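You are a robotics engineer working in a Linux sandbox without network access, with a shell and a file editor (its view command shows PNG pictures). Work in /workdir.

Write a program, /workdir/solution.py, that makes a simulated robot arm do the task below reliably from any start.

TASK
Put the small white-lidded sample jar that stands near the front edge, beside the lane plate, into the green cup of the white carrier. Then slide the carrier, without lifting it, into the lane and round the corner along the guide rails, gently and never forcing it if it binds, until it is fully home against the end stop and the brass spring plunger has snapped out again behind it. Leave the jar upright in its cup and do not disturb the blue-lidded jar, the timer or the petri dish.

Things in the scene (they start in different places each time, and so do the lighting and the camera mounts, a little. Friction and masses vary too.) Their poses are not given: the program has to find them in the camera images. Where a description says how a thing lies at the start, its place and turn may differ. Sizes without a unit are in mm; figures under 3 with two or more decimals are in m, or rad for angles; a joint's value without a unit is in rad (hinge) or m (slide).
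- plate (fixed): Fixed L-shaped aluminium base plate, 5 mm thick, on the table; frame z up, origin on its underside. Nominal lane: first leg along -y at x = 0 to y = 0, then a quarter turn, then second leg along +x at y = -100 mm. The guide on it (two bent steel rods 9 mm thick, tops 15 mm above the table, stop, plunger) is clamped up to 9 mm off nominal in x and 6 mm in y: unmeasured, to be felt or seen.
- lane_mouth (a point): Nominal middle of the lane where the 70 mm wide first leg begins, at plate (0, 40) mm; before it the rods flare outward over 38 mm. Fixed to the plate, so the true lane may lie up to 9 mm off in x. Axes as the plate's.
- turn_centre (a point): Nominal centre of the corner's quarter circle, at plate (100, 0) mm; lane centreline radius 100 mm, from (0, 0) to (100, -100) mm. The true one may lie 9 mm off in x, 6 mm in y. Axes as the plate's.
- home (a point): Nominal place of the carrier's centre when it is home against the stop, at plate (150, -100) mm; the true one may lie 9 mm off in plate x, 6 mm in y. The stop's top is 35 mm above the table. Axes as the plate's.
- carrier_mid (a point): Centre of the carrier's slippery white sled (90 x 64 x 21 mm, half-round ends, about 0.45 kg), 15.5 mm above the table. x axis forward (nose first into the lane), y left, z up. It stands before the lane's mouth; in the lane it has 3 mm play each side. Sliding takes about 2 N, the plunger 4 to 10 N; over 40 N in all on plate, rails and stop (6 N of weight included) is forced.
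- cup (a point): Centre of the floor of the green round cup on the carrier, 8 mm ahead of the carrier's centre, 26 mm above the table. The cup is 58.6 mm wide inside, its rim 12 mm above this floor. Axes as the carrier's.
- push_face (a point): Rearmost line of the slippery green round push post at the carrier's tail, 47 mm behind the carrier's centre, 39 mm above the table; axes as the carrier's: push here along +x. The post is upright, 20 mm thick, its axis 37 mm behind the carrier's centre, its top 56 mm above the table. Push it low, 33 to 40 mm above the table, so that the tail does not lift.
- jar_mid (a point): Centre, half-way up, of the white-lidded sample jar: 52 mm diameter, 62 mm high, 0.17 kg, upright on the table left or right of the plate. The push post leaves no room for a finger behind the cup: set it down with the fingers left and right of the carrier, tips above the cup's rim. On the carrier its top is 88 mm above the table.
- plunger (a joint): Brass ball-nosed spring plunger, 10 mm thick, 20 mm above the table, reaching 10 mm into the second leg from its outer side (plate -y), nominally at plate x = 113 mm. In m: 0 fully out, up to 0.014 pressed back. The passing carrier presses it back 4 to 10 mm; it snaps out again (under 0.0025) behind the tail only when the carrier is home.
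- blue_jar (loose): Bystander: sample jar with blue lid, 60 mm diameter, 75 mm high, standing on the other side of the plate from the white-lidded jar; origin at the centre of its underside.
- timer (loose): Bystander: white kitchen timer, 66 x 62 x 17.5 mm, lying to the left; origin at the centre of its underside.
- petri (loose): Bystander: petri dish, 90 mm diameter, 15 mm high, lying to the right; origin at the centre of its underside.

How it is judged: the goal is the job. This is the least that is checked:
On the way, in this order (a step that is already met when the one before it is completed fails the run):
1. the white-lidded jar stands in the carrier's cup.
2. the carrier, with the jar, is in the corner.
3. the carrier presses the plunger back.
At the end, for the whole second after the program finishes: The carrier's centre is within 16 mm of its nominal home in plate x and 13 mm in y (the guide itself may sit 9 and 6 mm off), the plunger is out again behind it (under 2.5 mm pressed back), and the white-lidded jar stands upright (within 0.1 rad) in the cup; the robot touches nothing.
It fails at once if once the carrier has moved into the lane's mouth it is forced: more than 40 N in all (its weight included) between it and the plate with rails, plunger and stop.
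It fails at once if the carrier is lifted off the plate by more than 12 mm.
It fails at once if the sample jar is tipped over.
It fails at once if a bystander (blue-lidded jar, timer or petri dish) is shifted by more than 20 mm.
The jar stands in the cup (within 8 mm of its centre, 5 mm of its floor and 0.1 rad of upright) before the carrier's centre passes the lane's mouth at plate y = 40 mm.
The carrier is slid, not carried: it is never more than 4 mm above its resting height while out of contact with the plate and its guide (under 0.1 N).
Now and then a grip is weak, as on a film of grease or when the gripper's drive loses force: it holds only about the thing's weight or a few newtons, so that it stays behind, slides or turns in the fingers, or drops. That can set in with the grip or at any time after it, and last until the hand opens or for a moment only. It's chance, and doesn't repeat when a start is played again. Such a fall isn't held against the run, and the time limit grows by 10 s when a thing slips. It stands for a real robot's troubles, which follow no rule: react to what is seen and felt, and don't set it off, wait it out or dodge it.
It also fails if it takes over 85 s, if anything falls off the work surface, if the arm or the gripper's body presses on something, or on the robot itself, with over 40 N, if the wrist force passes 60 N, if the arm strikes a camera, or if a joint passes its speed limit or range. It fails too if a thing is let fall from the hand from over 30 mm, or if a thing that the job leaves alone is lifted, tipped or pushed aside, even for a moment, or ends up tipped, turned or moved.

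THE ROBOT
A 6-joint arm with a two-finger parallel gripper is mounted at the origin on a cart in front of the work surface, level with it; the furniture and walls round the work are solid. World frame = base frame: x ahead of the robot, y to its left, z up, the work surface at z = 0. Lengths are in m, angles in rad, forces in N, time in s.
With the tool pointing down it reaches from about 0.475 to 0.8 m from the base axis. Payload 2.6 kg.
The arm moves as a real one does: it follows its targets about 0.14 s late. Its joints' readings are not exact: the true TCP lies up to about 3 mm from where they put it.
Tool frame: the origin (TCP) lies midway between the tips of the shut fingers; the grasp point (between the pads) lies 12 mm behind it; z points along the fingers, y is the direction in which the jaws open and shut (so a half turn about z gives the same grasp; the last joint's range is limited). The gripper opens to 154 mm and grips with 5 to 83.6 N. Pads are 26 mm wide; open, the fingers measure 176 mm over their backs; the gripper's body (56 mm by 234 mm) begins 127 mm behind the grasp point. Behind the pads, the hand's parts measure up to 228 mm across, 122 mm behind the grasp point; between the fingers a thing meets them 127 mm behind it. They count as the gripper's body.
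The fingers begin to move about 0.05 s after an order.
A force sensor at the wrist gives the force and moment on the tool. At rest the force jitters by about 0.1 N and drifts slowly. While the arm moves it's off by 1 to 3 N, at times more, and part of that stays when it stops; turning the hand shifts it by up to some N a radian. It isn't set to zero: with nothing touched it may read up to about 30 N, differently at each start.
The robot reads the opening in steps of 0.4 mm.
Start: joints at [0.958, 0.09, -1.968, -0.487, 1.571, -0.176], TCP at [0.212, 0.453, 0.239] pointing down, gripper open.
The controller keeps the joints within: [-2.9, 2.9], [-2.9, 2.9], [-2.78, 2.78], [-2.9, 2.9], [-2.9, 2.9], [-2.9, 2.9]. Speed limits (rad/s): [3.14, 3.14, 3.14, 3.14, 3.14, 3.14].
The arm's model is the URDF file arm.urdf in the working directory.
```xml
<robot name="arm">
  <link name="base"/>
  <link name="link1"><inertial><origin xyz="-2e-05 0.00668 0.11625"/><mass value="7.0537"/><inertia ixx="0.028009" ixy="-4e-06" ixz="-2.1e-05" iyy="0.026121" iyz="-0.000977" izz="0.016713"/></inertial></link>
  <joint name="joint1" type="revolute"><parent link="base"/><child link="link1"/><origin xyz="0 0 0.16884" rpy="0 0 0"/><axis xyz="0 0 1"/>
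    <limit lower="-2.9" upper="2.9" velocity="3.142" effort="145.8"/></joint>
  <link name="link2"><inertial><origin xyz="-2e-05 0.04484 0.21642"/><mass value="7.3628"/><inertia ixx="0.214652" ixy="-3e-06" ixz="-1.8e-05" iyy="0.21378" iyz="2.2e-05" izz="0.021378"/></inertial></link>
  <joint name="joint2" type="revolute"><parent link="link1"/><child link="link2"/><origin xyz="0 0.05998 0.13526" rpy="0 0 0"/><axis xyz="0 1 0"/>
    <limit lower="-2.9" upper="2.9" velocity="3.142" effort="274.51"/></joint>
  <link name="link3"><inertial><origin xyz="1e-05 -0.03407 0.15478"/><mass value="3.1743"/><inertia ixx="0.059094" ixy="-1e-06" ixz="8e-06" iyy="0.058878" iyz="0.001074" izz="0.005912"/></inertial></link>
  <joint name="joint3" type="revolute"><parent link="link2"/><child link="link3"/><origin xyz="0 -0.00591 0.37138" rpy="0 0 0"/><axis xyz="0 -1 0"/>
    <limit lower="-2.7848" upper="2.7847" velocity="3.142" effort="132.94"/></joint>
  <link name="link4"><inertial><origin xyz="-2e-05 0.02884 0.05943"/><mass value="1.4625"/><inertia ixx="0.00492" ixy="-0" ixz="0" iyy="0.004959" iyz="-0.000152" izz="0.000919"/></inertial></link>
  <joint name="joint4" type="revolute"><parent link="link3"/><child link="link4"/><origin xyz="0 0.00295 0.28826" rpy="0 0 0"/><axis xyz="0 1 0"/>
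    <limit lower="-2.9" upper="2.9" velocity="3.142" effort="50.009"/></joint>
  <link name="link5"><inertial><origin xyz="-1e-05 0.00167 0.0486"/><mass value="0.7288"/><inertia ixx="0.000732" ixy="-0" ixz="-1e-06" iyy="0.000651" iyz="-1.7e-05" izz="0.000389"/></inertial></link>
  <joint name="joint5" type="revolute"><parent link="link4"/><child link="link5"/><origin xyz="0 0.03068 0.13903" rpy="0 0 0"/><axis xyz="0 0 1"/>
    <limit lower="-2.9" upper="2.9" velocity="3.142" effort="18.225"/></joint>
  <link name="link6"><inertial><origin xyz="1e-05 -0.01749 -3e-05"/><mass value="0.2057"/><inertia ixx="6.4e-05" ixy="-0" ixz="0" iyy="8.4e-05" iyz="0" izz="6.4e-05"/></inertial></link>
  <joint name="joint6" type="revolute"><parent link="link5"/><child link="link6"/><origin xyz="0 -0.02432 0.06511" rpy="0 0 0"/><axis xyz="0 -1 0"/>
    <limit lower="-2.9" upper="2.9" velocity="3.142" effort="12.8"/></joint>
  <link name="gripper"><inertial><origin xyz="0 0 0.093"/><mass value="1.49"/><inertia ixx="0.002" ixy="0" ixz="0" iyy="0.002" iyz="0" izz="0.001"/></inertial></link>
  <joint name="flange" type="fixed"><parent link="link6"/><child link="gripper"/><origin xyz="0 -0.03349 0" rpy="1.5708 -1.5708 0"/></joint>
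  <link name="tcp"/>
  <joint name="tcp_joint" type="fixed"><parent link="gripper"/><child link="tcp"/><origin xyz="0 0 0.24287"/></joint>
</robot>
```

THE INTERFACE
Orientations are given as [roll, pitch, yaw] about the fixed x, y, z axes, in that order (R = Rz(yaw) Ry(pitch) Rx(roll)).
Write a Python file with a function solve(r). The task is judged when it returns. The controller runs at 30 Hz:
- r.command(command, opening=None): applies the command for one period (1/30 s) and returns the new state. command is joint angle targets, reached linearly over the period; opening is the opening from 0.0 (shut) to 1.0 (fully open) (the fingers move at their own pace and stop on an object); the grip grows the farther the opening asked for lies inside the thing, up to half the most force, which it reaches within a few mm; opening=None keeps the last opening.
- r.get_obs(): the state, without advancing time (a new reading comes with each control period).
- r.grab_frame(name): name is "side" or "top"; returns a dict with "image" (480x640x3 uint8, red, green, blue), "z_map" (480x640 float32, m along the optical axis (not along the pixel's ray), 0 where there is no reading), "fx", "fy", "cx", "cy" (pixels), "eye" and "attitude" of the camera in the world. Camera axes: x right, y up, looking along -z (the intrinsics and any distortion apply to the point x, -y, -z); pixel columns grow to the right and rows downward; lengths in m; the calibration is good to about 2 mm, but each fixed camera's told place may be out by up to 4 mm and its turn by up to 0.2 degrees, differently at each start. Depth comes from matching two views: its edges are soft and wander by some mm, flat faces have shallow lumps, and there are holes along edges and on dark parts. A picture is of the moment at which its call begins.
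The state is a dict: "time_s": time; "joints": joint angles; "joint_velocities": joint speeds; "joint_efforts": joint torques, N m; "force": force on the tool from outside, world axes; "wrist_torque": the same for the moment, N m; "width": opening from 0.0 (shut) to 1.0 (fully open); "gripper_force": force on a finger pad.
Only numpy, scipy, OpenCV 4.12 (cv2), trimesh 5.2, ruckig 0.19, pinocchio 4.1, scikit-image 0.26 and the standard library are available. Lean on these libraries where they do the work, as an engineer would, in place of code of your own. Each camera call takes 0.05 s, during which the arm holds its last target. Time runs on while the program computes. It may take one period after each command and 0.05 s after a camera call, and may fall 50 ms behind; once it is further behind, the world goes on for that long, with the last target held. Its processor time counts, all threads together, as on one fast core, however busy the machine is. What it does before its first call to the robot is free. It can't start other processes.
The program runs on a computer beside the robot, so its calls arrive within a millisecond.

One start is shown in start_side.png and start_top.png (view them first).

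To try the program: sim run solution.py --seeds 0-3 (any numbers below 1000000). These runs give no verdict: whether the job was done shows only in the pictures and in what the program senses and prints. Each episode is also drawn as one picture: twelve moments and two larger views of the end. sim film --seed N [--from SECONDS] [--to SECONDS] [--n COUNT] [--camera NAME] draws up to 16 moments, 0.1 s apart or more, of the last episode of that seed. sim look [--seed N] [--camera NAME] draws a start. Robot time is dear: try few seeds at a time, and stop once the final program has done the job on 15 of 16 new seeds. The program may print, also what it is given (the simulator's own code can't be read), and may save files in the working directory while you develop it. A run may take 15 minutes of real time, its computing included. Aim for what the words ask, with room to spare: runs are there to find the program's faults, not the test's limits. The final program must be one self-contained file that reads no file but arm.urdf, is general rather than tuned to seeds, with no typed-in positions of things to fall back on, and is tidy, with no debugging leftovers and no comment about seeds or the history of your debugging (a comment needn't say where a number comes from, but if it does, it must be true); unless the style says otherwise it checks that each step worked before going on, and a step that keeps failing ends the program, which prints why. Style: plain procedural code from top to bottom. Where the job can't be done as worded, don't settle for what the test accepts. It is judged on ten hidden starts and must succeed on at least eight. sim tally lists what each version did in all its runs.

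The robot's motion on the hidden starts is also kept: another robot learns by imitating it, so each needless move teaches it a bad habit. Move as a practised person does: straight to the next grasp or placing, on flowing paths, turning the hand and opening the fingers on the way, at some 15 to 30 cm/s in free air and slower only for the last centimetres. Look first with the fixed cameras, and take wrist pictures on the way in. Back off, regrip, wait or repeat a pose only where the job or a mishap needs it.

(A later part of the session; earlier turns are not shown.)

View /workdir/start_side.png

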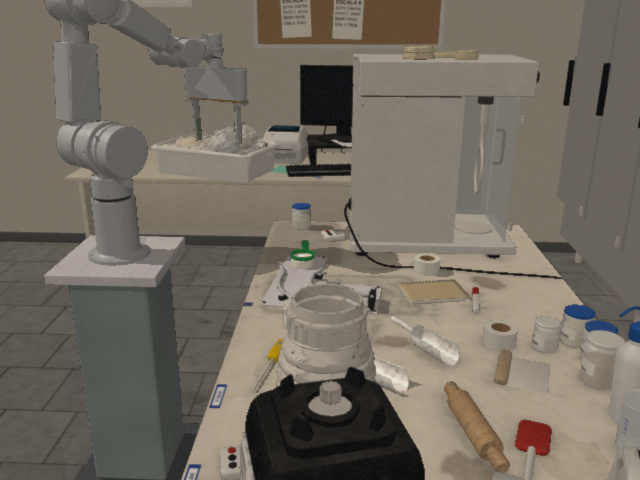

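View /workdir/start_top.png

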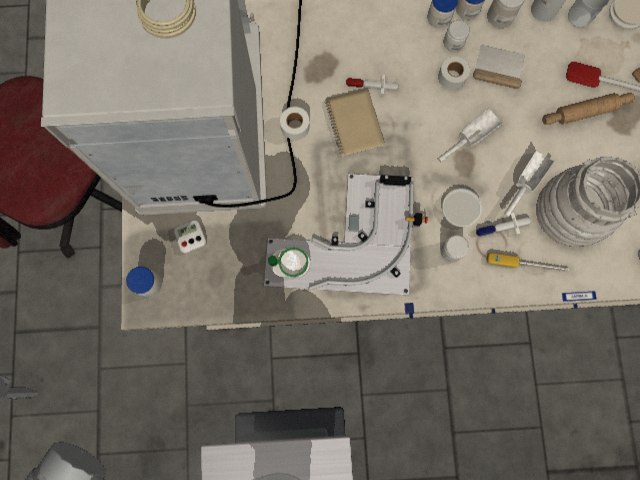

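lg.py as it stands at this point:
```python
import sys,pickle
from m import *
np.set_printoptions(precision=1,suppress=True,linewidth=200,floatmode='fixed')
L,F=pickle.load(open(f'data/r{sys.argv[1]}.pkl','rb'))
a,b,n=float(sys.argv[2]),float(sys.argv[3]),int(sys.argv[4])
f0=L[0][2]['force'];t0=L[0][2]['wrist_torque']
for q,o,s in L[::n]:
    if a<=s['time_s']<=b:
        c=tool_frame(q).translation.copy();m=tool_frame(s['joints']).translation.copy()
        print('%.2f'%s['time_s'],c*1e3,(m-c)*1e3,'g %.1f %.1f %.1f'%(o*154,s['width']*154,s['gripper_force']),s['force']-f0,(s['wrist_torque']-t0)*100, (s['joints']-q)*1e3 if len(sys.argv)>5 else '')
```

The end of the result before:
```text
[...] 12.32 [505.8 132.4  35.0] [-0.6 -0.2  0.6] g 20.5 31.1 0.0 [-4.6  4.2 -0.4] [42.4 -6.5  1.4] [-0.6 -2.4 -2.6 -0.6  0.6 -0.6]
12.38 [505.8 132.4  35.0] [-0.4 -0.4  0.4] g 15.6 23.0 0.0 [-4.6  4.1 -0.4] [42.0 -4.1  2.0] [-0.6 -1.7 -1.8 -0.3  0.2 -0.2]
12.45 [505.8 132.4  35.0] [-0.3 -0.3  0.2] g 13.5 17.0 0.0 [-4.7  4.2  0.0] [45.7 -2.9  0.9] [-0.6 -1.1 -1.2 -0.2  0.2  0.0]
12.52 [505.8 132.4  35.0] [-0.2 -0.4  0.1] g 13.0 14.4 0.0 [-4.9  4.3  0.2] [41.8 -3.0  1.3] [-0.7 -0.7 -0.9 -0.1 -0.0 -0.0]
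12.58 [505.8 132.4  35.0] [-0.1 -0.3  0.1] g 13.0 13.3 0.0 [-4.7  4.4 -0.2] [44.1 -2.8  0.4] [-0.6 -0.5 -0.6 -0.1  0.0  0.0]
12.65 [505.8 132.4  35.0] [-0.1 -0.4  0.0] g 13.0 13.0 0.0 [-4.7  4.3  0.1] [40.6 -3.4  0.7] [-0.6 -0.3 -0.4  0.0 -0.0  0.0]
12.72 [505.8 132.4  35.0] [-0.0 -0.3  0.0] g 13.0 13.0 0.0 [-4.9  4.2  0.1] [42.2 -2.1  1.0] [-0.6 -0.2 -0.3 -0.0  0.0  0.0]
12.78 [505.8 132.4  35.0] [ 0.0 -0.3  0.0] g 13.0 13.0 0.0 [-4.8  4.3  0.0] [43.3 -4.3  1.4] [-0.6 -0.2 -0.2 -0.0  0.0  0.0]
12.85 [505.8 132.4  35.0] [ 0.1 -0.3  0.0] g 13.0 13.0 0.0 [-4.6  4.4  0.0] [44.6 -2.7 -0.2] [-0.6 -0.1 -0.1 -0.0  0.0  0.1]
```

```bash
cd /workdir; python3 lg.py 5 3.7 9.6 2 | cut -c1-120; cat > fr.py <<'E'
import sys,pickle,cv2,numpy as np
rows=[]
for sd in sys.argv[1:]:
    L,F=pickle.load(open(f'data/r{sd}.pkl','rb'))
    for cam,sl in (('side',np.s_[170:330,240:400]),('top',np.s_[120:360,200:440])):
        ims=[cv2.resize(f['image'][sl],(400,400),interpolation=cv2.INTER_CUBIC) for n,t,f in F if n==cam][-5:]
        rows.append(np.hstack(ims+[ims[0]*0]*(5-len(ims))))
cv2.imwrite('a.png',np.vstack(rows)[...,::-1])
E
python3 fr.py 1 5
```

View /workdir/a.png

View /workdir/pics/film_10_5.png

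```text
3.74 [482.0 198.7  22.0] [ 0.1 -0.0  0.1] g 72.0 74.4 0.0 [ 1.6 -3.2 -0.0] [-22.9  -1.6 -66.9] 
3.81 [482.0 198.7  22.0] [0.1 0.0 0.1] g 70.0 72.6 0.0 [ 1.6 -3.1 -0.1] [-23.2  -0.4 -67.8] 
3.88 [482.0 198.7  22.0] [0.0 0.0 0.0] g 68.0 70.3 0.0 [ 1.7 -3.2 -0.1] [-23.3  -1.1 -66.3] 
3.94 [482.0 198.7  22.0] [0.0 0.0 0.0] g 66.0 68.5 0.0 [ 1.7 -3.2 -0.0] [-24.3  -0.2 -66.8] 
4.01 [482.0 198.7  22.0] [-0.0 -0.0 -0.0] g 64.0 66.3 0.0 [ 1.7 -3.3 -0.0] [-21.6  -2.0 -69.1] 
4.08 [482.0 198.7  22.0] [ 0.0 -0.0  0.0] g 62.0 64.4 0.0 [ 1.6 -3.1  0.1] [-22.9  -1.7 -68.1] 
4.14 [482.0 198.7  22.0] [ 0.0 -0.0 -0.0] g 60.0 62.6 0.0 [ 1.6 -3.2 -0.2] [-22.7  -2.5 -68.1] 
4.21 [482.0 198.7  22.0] [-0.0 -0.0 -0.0] g 58.0 60.3 0.0 [ 1.7 -3.2 -0.0] [-23.1  -1.0 -69.4] 
4.28 [482.0 198.7  22.0] [-0.0  0.0 -0.0] g 56.0 58.5 0.0 [ 1.6 -3.1 -0.1] [-21.7  -1.1 -67.4] 
4.34 [482.0 198.7  22.0] [ 0.4 -0.0  0.3] g 54.0 56.3 0.4 [ 3.1 -2.9  1.0] [-21.1 -28.0 -67.6] 
4.41 [482.0 198.7  22.0] [1.0 0.0 0.6] g 52.0 54.4 0.8 [ 3.8 -2.8  1.4] [-23.2 -50.7 -66.5] 
4.47 [482.0 198.7  22.0] [0.9 0.0 0.6] g 50.0 52.6 0.8 [ 3.2 -2.8  0.9] [-24.7 -47.6 -68.1] 
4.54 [482.0 198.7  22.0] [0.8 0.0 0.6] g 48.0 50.4 15.8 [ 3.0 -3.1  0.5] [-23.5 -36.3 -68.1] 
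4.61 [482.0 198.7  22.0] [0.8 0.0 0.5] g 46.0 50.0 41.8 [ 3.1 -3.2  0.7] [-24.4 -37.6 -66.5] 
4.67 [482.0 198.7  22.0] [ 0.9 -0.0  0.6] g 44.0 50.0 41.8 [ 3.1 -3.2  1.0] [-25.1 -36.4 -68.1] 
4.74 [482.0 198.7  22.0] [0.6 0.0 0.4] g 42.0 50.4 31.3 [ 2.7 -2.4 -0.0] [-21.9 -12.0 -67.7] 
4.81 [482.0 198.7  22.0] [0.3 0.1 0.2] g 41.0 50.7 4.5 [ 1.7 -2.9 -0.7] [-20.8 -13.1 -68.4] 
4.88 [482.0 198.7  22.0] [0.3 0.1 0.2] g 41.0 50.7 3.5 [ 1.4 -3.2  0.0] [-23.7  -0.2 -67.8] 
4.94 [482.0 198.7  22.0] [0.3 0.1 0.2] g 41.0 50.7 3.4 [ 1.7 -3.0 -0.0] [-23.2  -2.5 -66.9] 
5.11 [482.0 198.7  22.1] [0.3 0.1 0.2] g 41.0 50.7 3.4 [ 1.8 -3.1 -0.1] [-21.6  -3.1 -66.7] 
5.17 [482.0 198.7  23.1] [ 0.3  0.1 -0.9] g 41.0 50.7 3.4 [ 1.7 -3.0 -0.1] [-21.5  -3.2 -67.8] 
5.24 [482.0 198.7  26.8] [ 0.4  0.1 -4.6] g 41.0 50.7 3.4 [ 1.7 -3.2 -0.1] [-21.2  -2.9 -66.6] 
5.31 [482.0 198.7  34.5] [  0.1  -0.0 -12.3] g 41.0 50.7 3.4 [ 3.7 -2.9 -0.7] [-15.3 -37.2 -66.5] 
5.38 [482.0 198.7  45.7] [ -2.3  -0.8 -21.6] g 41.0 50.7 3.4 [ 1.6 -3.2 -2.9] [-26.9 -20.0 -65.5] 
5.44 [482.0 198.7  58.7] [ -3.7  -0.9 -27.6] g 41.0 50.7 3.4 [ 2.4 -2.6 -2.8] [-20.2 -28.5 -65.9] 
5.51 [482.1 198.2  71.6] [ -5.3  -1.0 -30.7] g 41.0 50.7 3.4 [ 1.4 -3.4 -0.8] [-32.8 -23.2 -67.6] 
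5.58 [482.6 195.5  82.7] [ -6.3   2.0 -29.9] g 41.0 50.0 3.4 [ 3.5 -2.9 -1.5] [-22.7 -11.0 -65.7] 
5.64 [483.9 188.4  90.3] [ -6.5   8.6 -24.5] g 41.0 45.5 0.0 [ 0.6 -1.8 -0.0] [-12.7  -0.9 -67.4] 
5.71 [486.0 176.5  94.0] [ -7.1  17.4 -16.9] g 41.0 42.2 0.0 [ 1.5 -1.3  2.3] [ -9.3  -2.5 -67.7] 
5.78 [488.8 161.3  94.9] [-8.0 25.7 -9.9] g 41.0 41.1 0.0 [ 1.3 -0.7  2.4] [ -6.0   0.7 -66.8] 
5.84 [491.7 145.0  95.0] [-8.0 30.8 -5.3] g 41.0 41.1 0.0 [ 0.4 -1.9  2.2] [-11.3   8.4 -66.2] 
5.91 [494.7 128.6  95.0] [-5.1 33.2 -1.6] g 41.0 41.1 0.0 [ 1.5 -2.1  3.0] [-15.0 -11.5 -67.3] 
5.97 [497.6 112.2  95.0] [-5.0 33.7 -0.9] g 41.0 41.1 0.0 [ 1.2 -3.2  1.1] [-20.6  -6.1 -67.4] 
6.04 [500.6  95.8  95.0] [-6.3 33.8 -1.7] g 41.0 41.1 0.0 [ 2.8 -4.3 -0.5] [-22.0  -1.0 -67.2] 
6.11 [503.5  79.4  95.0] [-6.7 33.8 -2.0] g 41.0 41.1 0.0 [ 2.1 -2.1 -1.3] [-22.6  -1.1 -67.4] 
6.17 [506.5  62.9  95.0] [-6.9 33.8 -2.1] g 41.0 41.1 0.0 [ 2.8 -4.4  0.1] [-22.6  -1.0 -67.8] 
6.24 [509.5  46.5  95.0] [-6.9 33.8 -2.1] g 41.0 41.1 0.0 [ 1.0 -2.5 -0.6] [-22.6  -6.7 -66.9] 
6.31 [512.4  30.1  95.0] [-7.5 33.8 -2.1] g 41.0 41.1 0.0 [-0.1 -2.7 -1.3] [-22.1  -3.6 -67.7] 
6.38 [515.4  13.8  95.0] [-8.7 33.9 -2.1] g 41.0 41.1 0.0 [ 1.8 -2.3 -0.3] [-22.1  -3.8 -68.3] 
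6.44 [518.1  -1.3  94.5] [-9.5 32.9 -1.2] g 41.0 41.1 0.0 [ 2.0 -2.4 -1.9] [-20.4   3.1 -66.5] 
6.51 [520.2 -13.1  92.6] [-7.6 28.5  2.1] g 41.0 41.1 0.0 [ 3.8 -4.8 -0.2] [-25.0  -5.9 -66.6] 
6.58 [521.5 -20.0  88.7] [-5.7 20.7  5.8] g 41.0 41.1 0.0 [ 2.8 -5.3  0.7] [-36.0  -4.6 -66.5] 
6.64 [521.9 -22.7  83.2] [-5.1 12.2  8.7] g 41.0 41.1 0.0 [ 3.2 -3.8  2.2] [-39.4  -8.0 -67.9] 
6.71 [522.0 -23.1  77.5] [-5.1  5.8  9.4] g 41.0 41.1 0.0 [ 0.9 -4.3  0.4] [-36.2  -1.4 -67.4] 
6.78 [522.0 -23.1  73.2] [-3.4  2.3  8.8] g 41.0 41.1 0.0 [ 0.4 -4.5 -0.7] [-30.6  -2.8 -67.7] 
6.84 [522.0 -23.1  70.9] [-1.7  1.0  6.5] g 41.0 41.1 0.0 [ 2.2 -3.7 -1.4] [-25.2  -2.6 -67.8] 
6.91 [522.0 -23.1  70.1] [-0.3  0.5  3.7] g 41.0 41.1 0.0 [ 1.9 -2.9 -1.2] [-24.4  -3.6 -67.5] 
6.97 [522.0 -23.1  70.0] [0.7 0.3 1.9] g 41.0 41.1 0.0 [ 1.9 -2.9 -0.9] [-20.8  -3.7 -67.6] 
7.04 [522.0 -23.1  70.0] [1.5 0.1 1.3] g 41.0 41.1 0.0 [ 1.9 -2.9 -0.2] [-23.4  -2.8 -67.8] 
7.11 [522.0 -23.1  70.0] [2.0 0.0 1.4] g 41.0 41.1 0.0 [ 1.5 -3.2 -0.1] [-23.7  -3.9 -68.1] 
7.17 [522.0 -23.1  70.0] [1.7 0.1 1.3] g 41.0 41.1 0.0 [ 1.0 -3.0  0.5] [-24.4   0.6 -68.0] 
7.24 [522.0 -23.1  70.0] [0.9 0.3 0.7] g 41.0 41.1 0.0 [ 1.4 -3.0 -0.2] [-22.6   1.3 -67.6] 
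7.31 [522.0 -23.1  70.0] [0.7 0.3 0.7] g 41.0 41.1 0.0 [ 1.5 -3.3  0.1] [-23.0  -2.8 -68.0] 
7.38 [522.0 -23.1  70.0] [0.5 0.3 0.5] g 41.0 41.1 0.0 [ 1.8 -3.2  0.1] [-23.6  -0.6 -67.6] 
7.54 [522.0 -23.1  69.4] [0.2 0.2 0.9] g 41.0 41.1 0.0 [ 1.3 -3.1  0.2] [-21.1  -2.3 -68.1] 
7.61 [522.0 -23.1  68.2] [ 0.4 -0.3  2.1] g 41.0 41.1 0.0 [ 1.7 -3.7  0.3] [-24.7  -1.8 -66.6] 
7.67 [522.0 -23.1  67.0] [ 0.4 -0.3  2.5] g 41.0 41.1 0.0 [ 1.5 -3.0  0.1] [-22.3  -0.1 -68.4] 
7.74 [522.0 -23.1  65.8] [ 0.1 -0.3  2.3] g 41.0 41.1 0.0 [ 1.5 -3.0 -0.3] [-23.9  -2.2 -67.4] 
7.81 [522.0 -23.1  64.6] [-0.1 -0.3  2.2] g 41.0 41.1 0.0 [ 1.6 -3.0  0.1] [-21.6  -1.5 -68.8] 
7.88 [522.0 -23.1  63.4] [-0.0 -0.3  2.2] g 41.0 41.1 0.0 [ 1.7 -3.7 -0.0] [-22.8  -1.6 -68.9] 
7.94 [522.0 -23.1  62.2] [-0.0 -0.3  2.3] g 41.0 41.1 0.0 [ 2.1 -3.1 -0.2] [-23.0  -2.9 -67.1] 
8.01 [522.0 -23.1  61.0] [-0.0 -0.3  2.3] g 41.0 41.1 0.0 [ 2.0 -2.8 -0.0] [-21.8  -3.2 -67.5] 
8.07 [522.0 -23.1  59.8] [ 0.0 -0.3  2.3] g 41.0 41.1 0.0 [ 2.0 -3.1  0.1] [-23.1  -1.5 -67.4] 
8.14 [522.0 -23.1  58.6] [-0.0 -0.3  2.3] g 41.0 41.1 0.0 [ 2.0 -3.2 -0.2] [-21.3  -2.5 -66.2] 
8.21 [522.0 -23.1  57.4] [ 0.0 -0.3  2.3] g 41.0 41.1 0.0 [ 1.6 -3.1  0.1] [-22.4  -2.8 -67.9] 
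8.28 [522.0 -23.1  56.2] [ 0.1 -0.2  2.4] g 41.0 41.1 0.0 [ 1.8 -2.7 -0.2] [-22.4  -2.4 -66.7] 
8.34 [522.0 -23.1  55.0] [ 0.0 -0.3  2.4] g 41.0 41.1 0.0 [ 1.7 -2.8 -0.0] [-21.2  -1.4 -66.5] 
8.41 [522.0 -23.1  53.8] [ 0.0 -0.3  2.4] g 41.0 41.1 0.0 [ 1.8 -2.9 -0.5] [-22.2  -1.3 -67.8] 
8.47 [522.0 -23.1  52.6] [ 0.0 -0.3  2.4] g 41.0 41.1 0.0 [ 2.0 -2.9  0.2] [-22.0  -2.5 -67.3] 
8.54 [522.0 -23.1  51.4] [ 0.0 -0.3  2.4] g 41.0 41.1 0.0 [ 1.9 -2.6  0.0] [-21.8  -1.9 -67.8] 
8.61 [522.0 -23.1  50.2] [ 0.0 -0.3  2.4] g 41.0 41.1 0.0 [ 1.9 -2.6  0.3] [-23.6  -2.0 -66.6] 
8.68 [522.0 -23.1  49.0] [ 0.0 -0.3  2.4] g 41.0 41.1 0.0 [ 2.0 -3.0 -0.0] [-22.3  -2.3 -69.2] 
8.74 [522.0 -23.1  47.8] [ 0.0 -0.2  2.4] g 41.0 41.1 0.0 [ 2.4 -3.2  0.1] [-22.0  -2.6 -68.5] 
8.81 [522.0 -23.1  46.6] [-0.0 -0.3  2.4] g 41.0 41.1 0.0 [ 1.8 -2.7  0.1] [-21.0  -1.3 -67.1] 
8.88 [522.0 -23.1  45.4] [ 0.1 -0.3  2.4] g 41.0 41.1 0.0 [ 1.8 -3.0  0.6] [-23.5  -2.2 -67.8] 
8.94 [522.0 -23.1  44.2] [ 0.0 -0.3  2.4] g 41.0 41.1 0.0 [ 1.7 -2.9  0.5] [-22.4  -1.3 -67.7] 
9.01 [522.0 -23.1  43.0] [ 0.0 -0.3  2.4] g 41.0 41.1 0.0 [ 1.5 -3.2  0.1] [-21.3  -2.3 -67.8] 
9.07 [522.0 -23.1  41.8] [ 0.0 -0.3  2.4] g 41.0 41.1 0.0 [ 1.6 -3.3  0.3] [-22.6  -4.0 -68.7] 
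9.14 [522.0 -23.1  40.6] [-0.0 -0.3  2.4] g 41.0 41.1 0.0 [ 1.6 -3.1  0.5] [-22.0  -3.4 -69.1] 
9.21 [522.0 -23.1  42.4] [ 0.1 -0.3 -0.6] g 41.0 41.1 0.0 [ 1.5 -3.0  0.1] [-21.5  -2.2 -67.9] 
9.28 [522.0 -23.1  42.4] [-0.5 -0.2 -1.7] g 46.0 41.5 0.0 [ 1.5 -3.3 -1.1] [-22.1  -1.2 -66.9] 
9.34 [522.0 -23.1  42.4] [ 0.2 -0.2 -1.1] g 56.0 45.2 0.0 [ 2.8 -2.2  1.0] [-19.0  -8.8 -68.0] 
9.41 [522.0 -23.1  42.4] [-0.3 -0.3 -1.4] g 66.0 53.7 0.0 [ 1.1 -3.1 -0.5] [-23.9   3.6 -67.1] 
9.47 [522.0 -23.1  42.4] [-0.2 -0.2 -1.4] g 74.7 62.9 0.0 [ 1.1 -3.2  0.1] [-21.1  -0.1 -65.5] 
9.54 [522.0 -23.1  42.4] [ 0.0 -0.3 -1.2] g 76.0 71.8 0.0 [ 1.9 -3.4  0.1] [-23.5  -5.6 -66.4]
```

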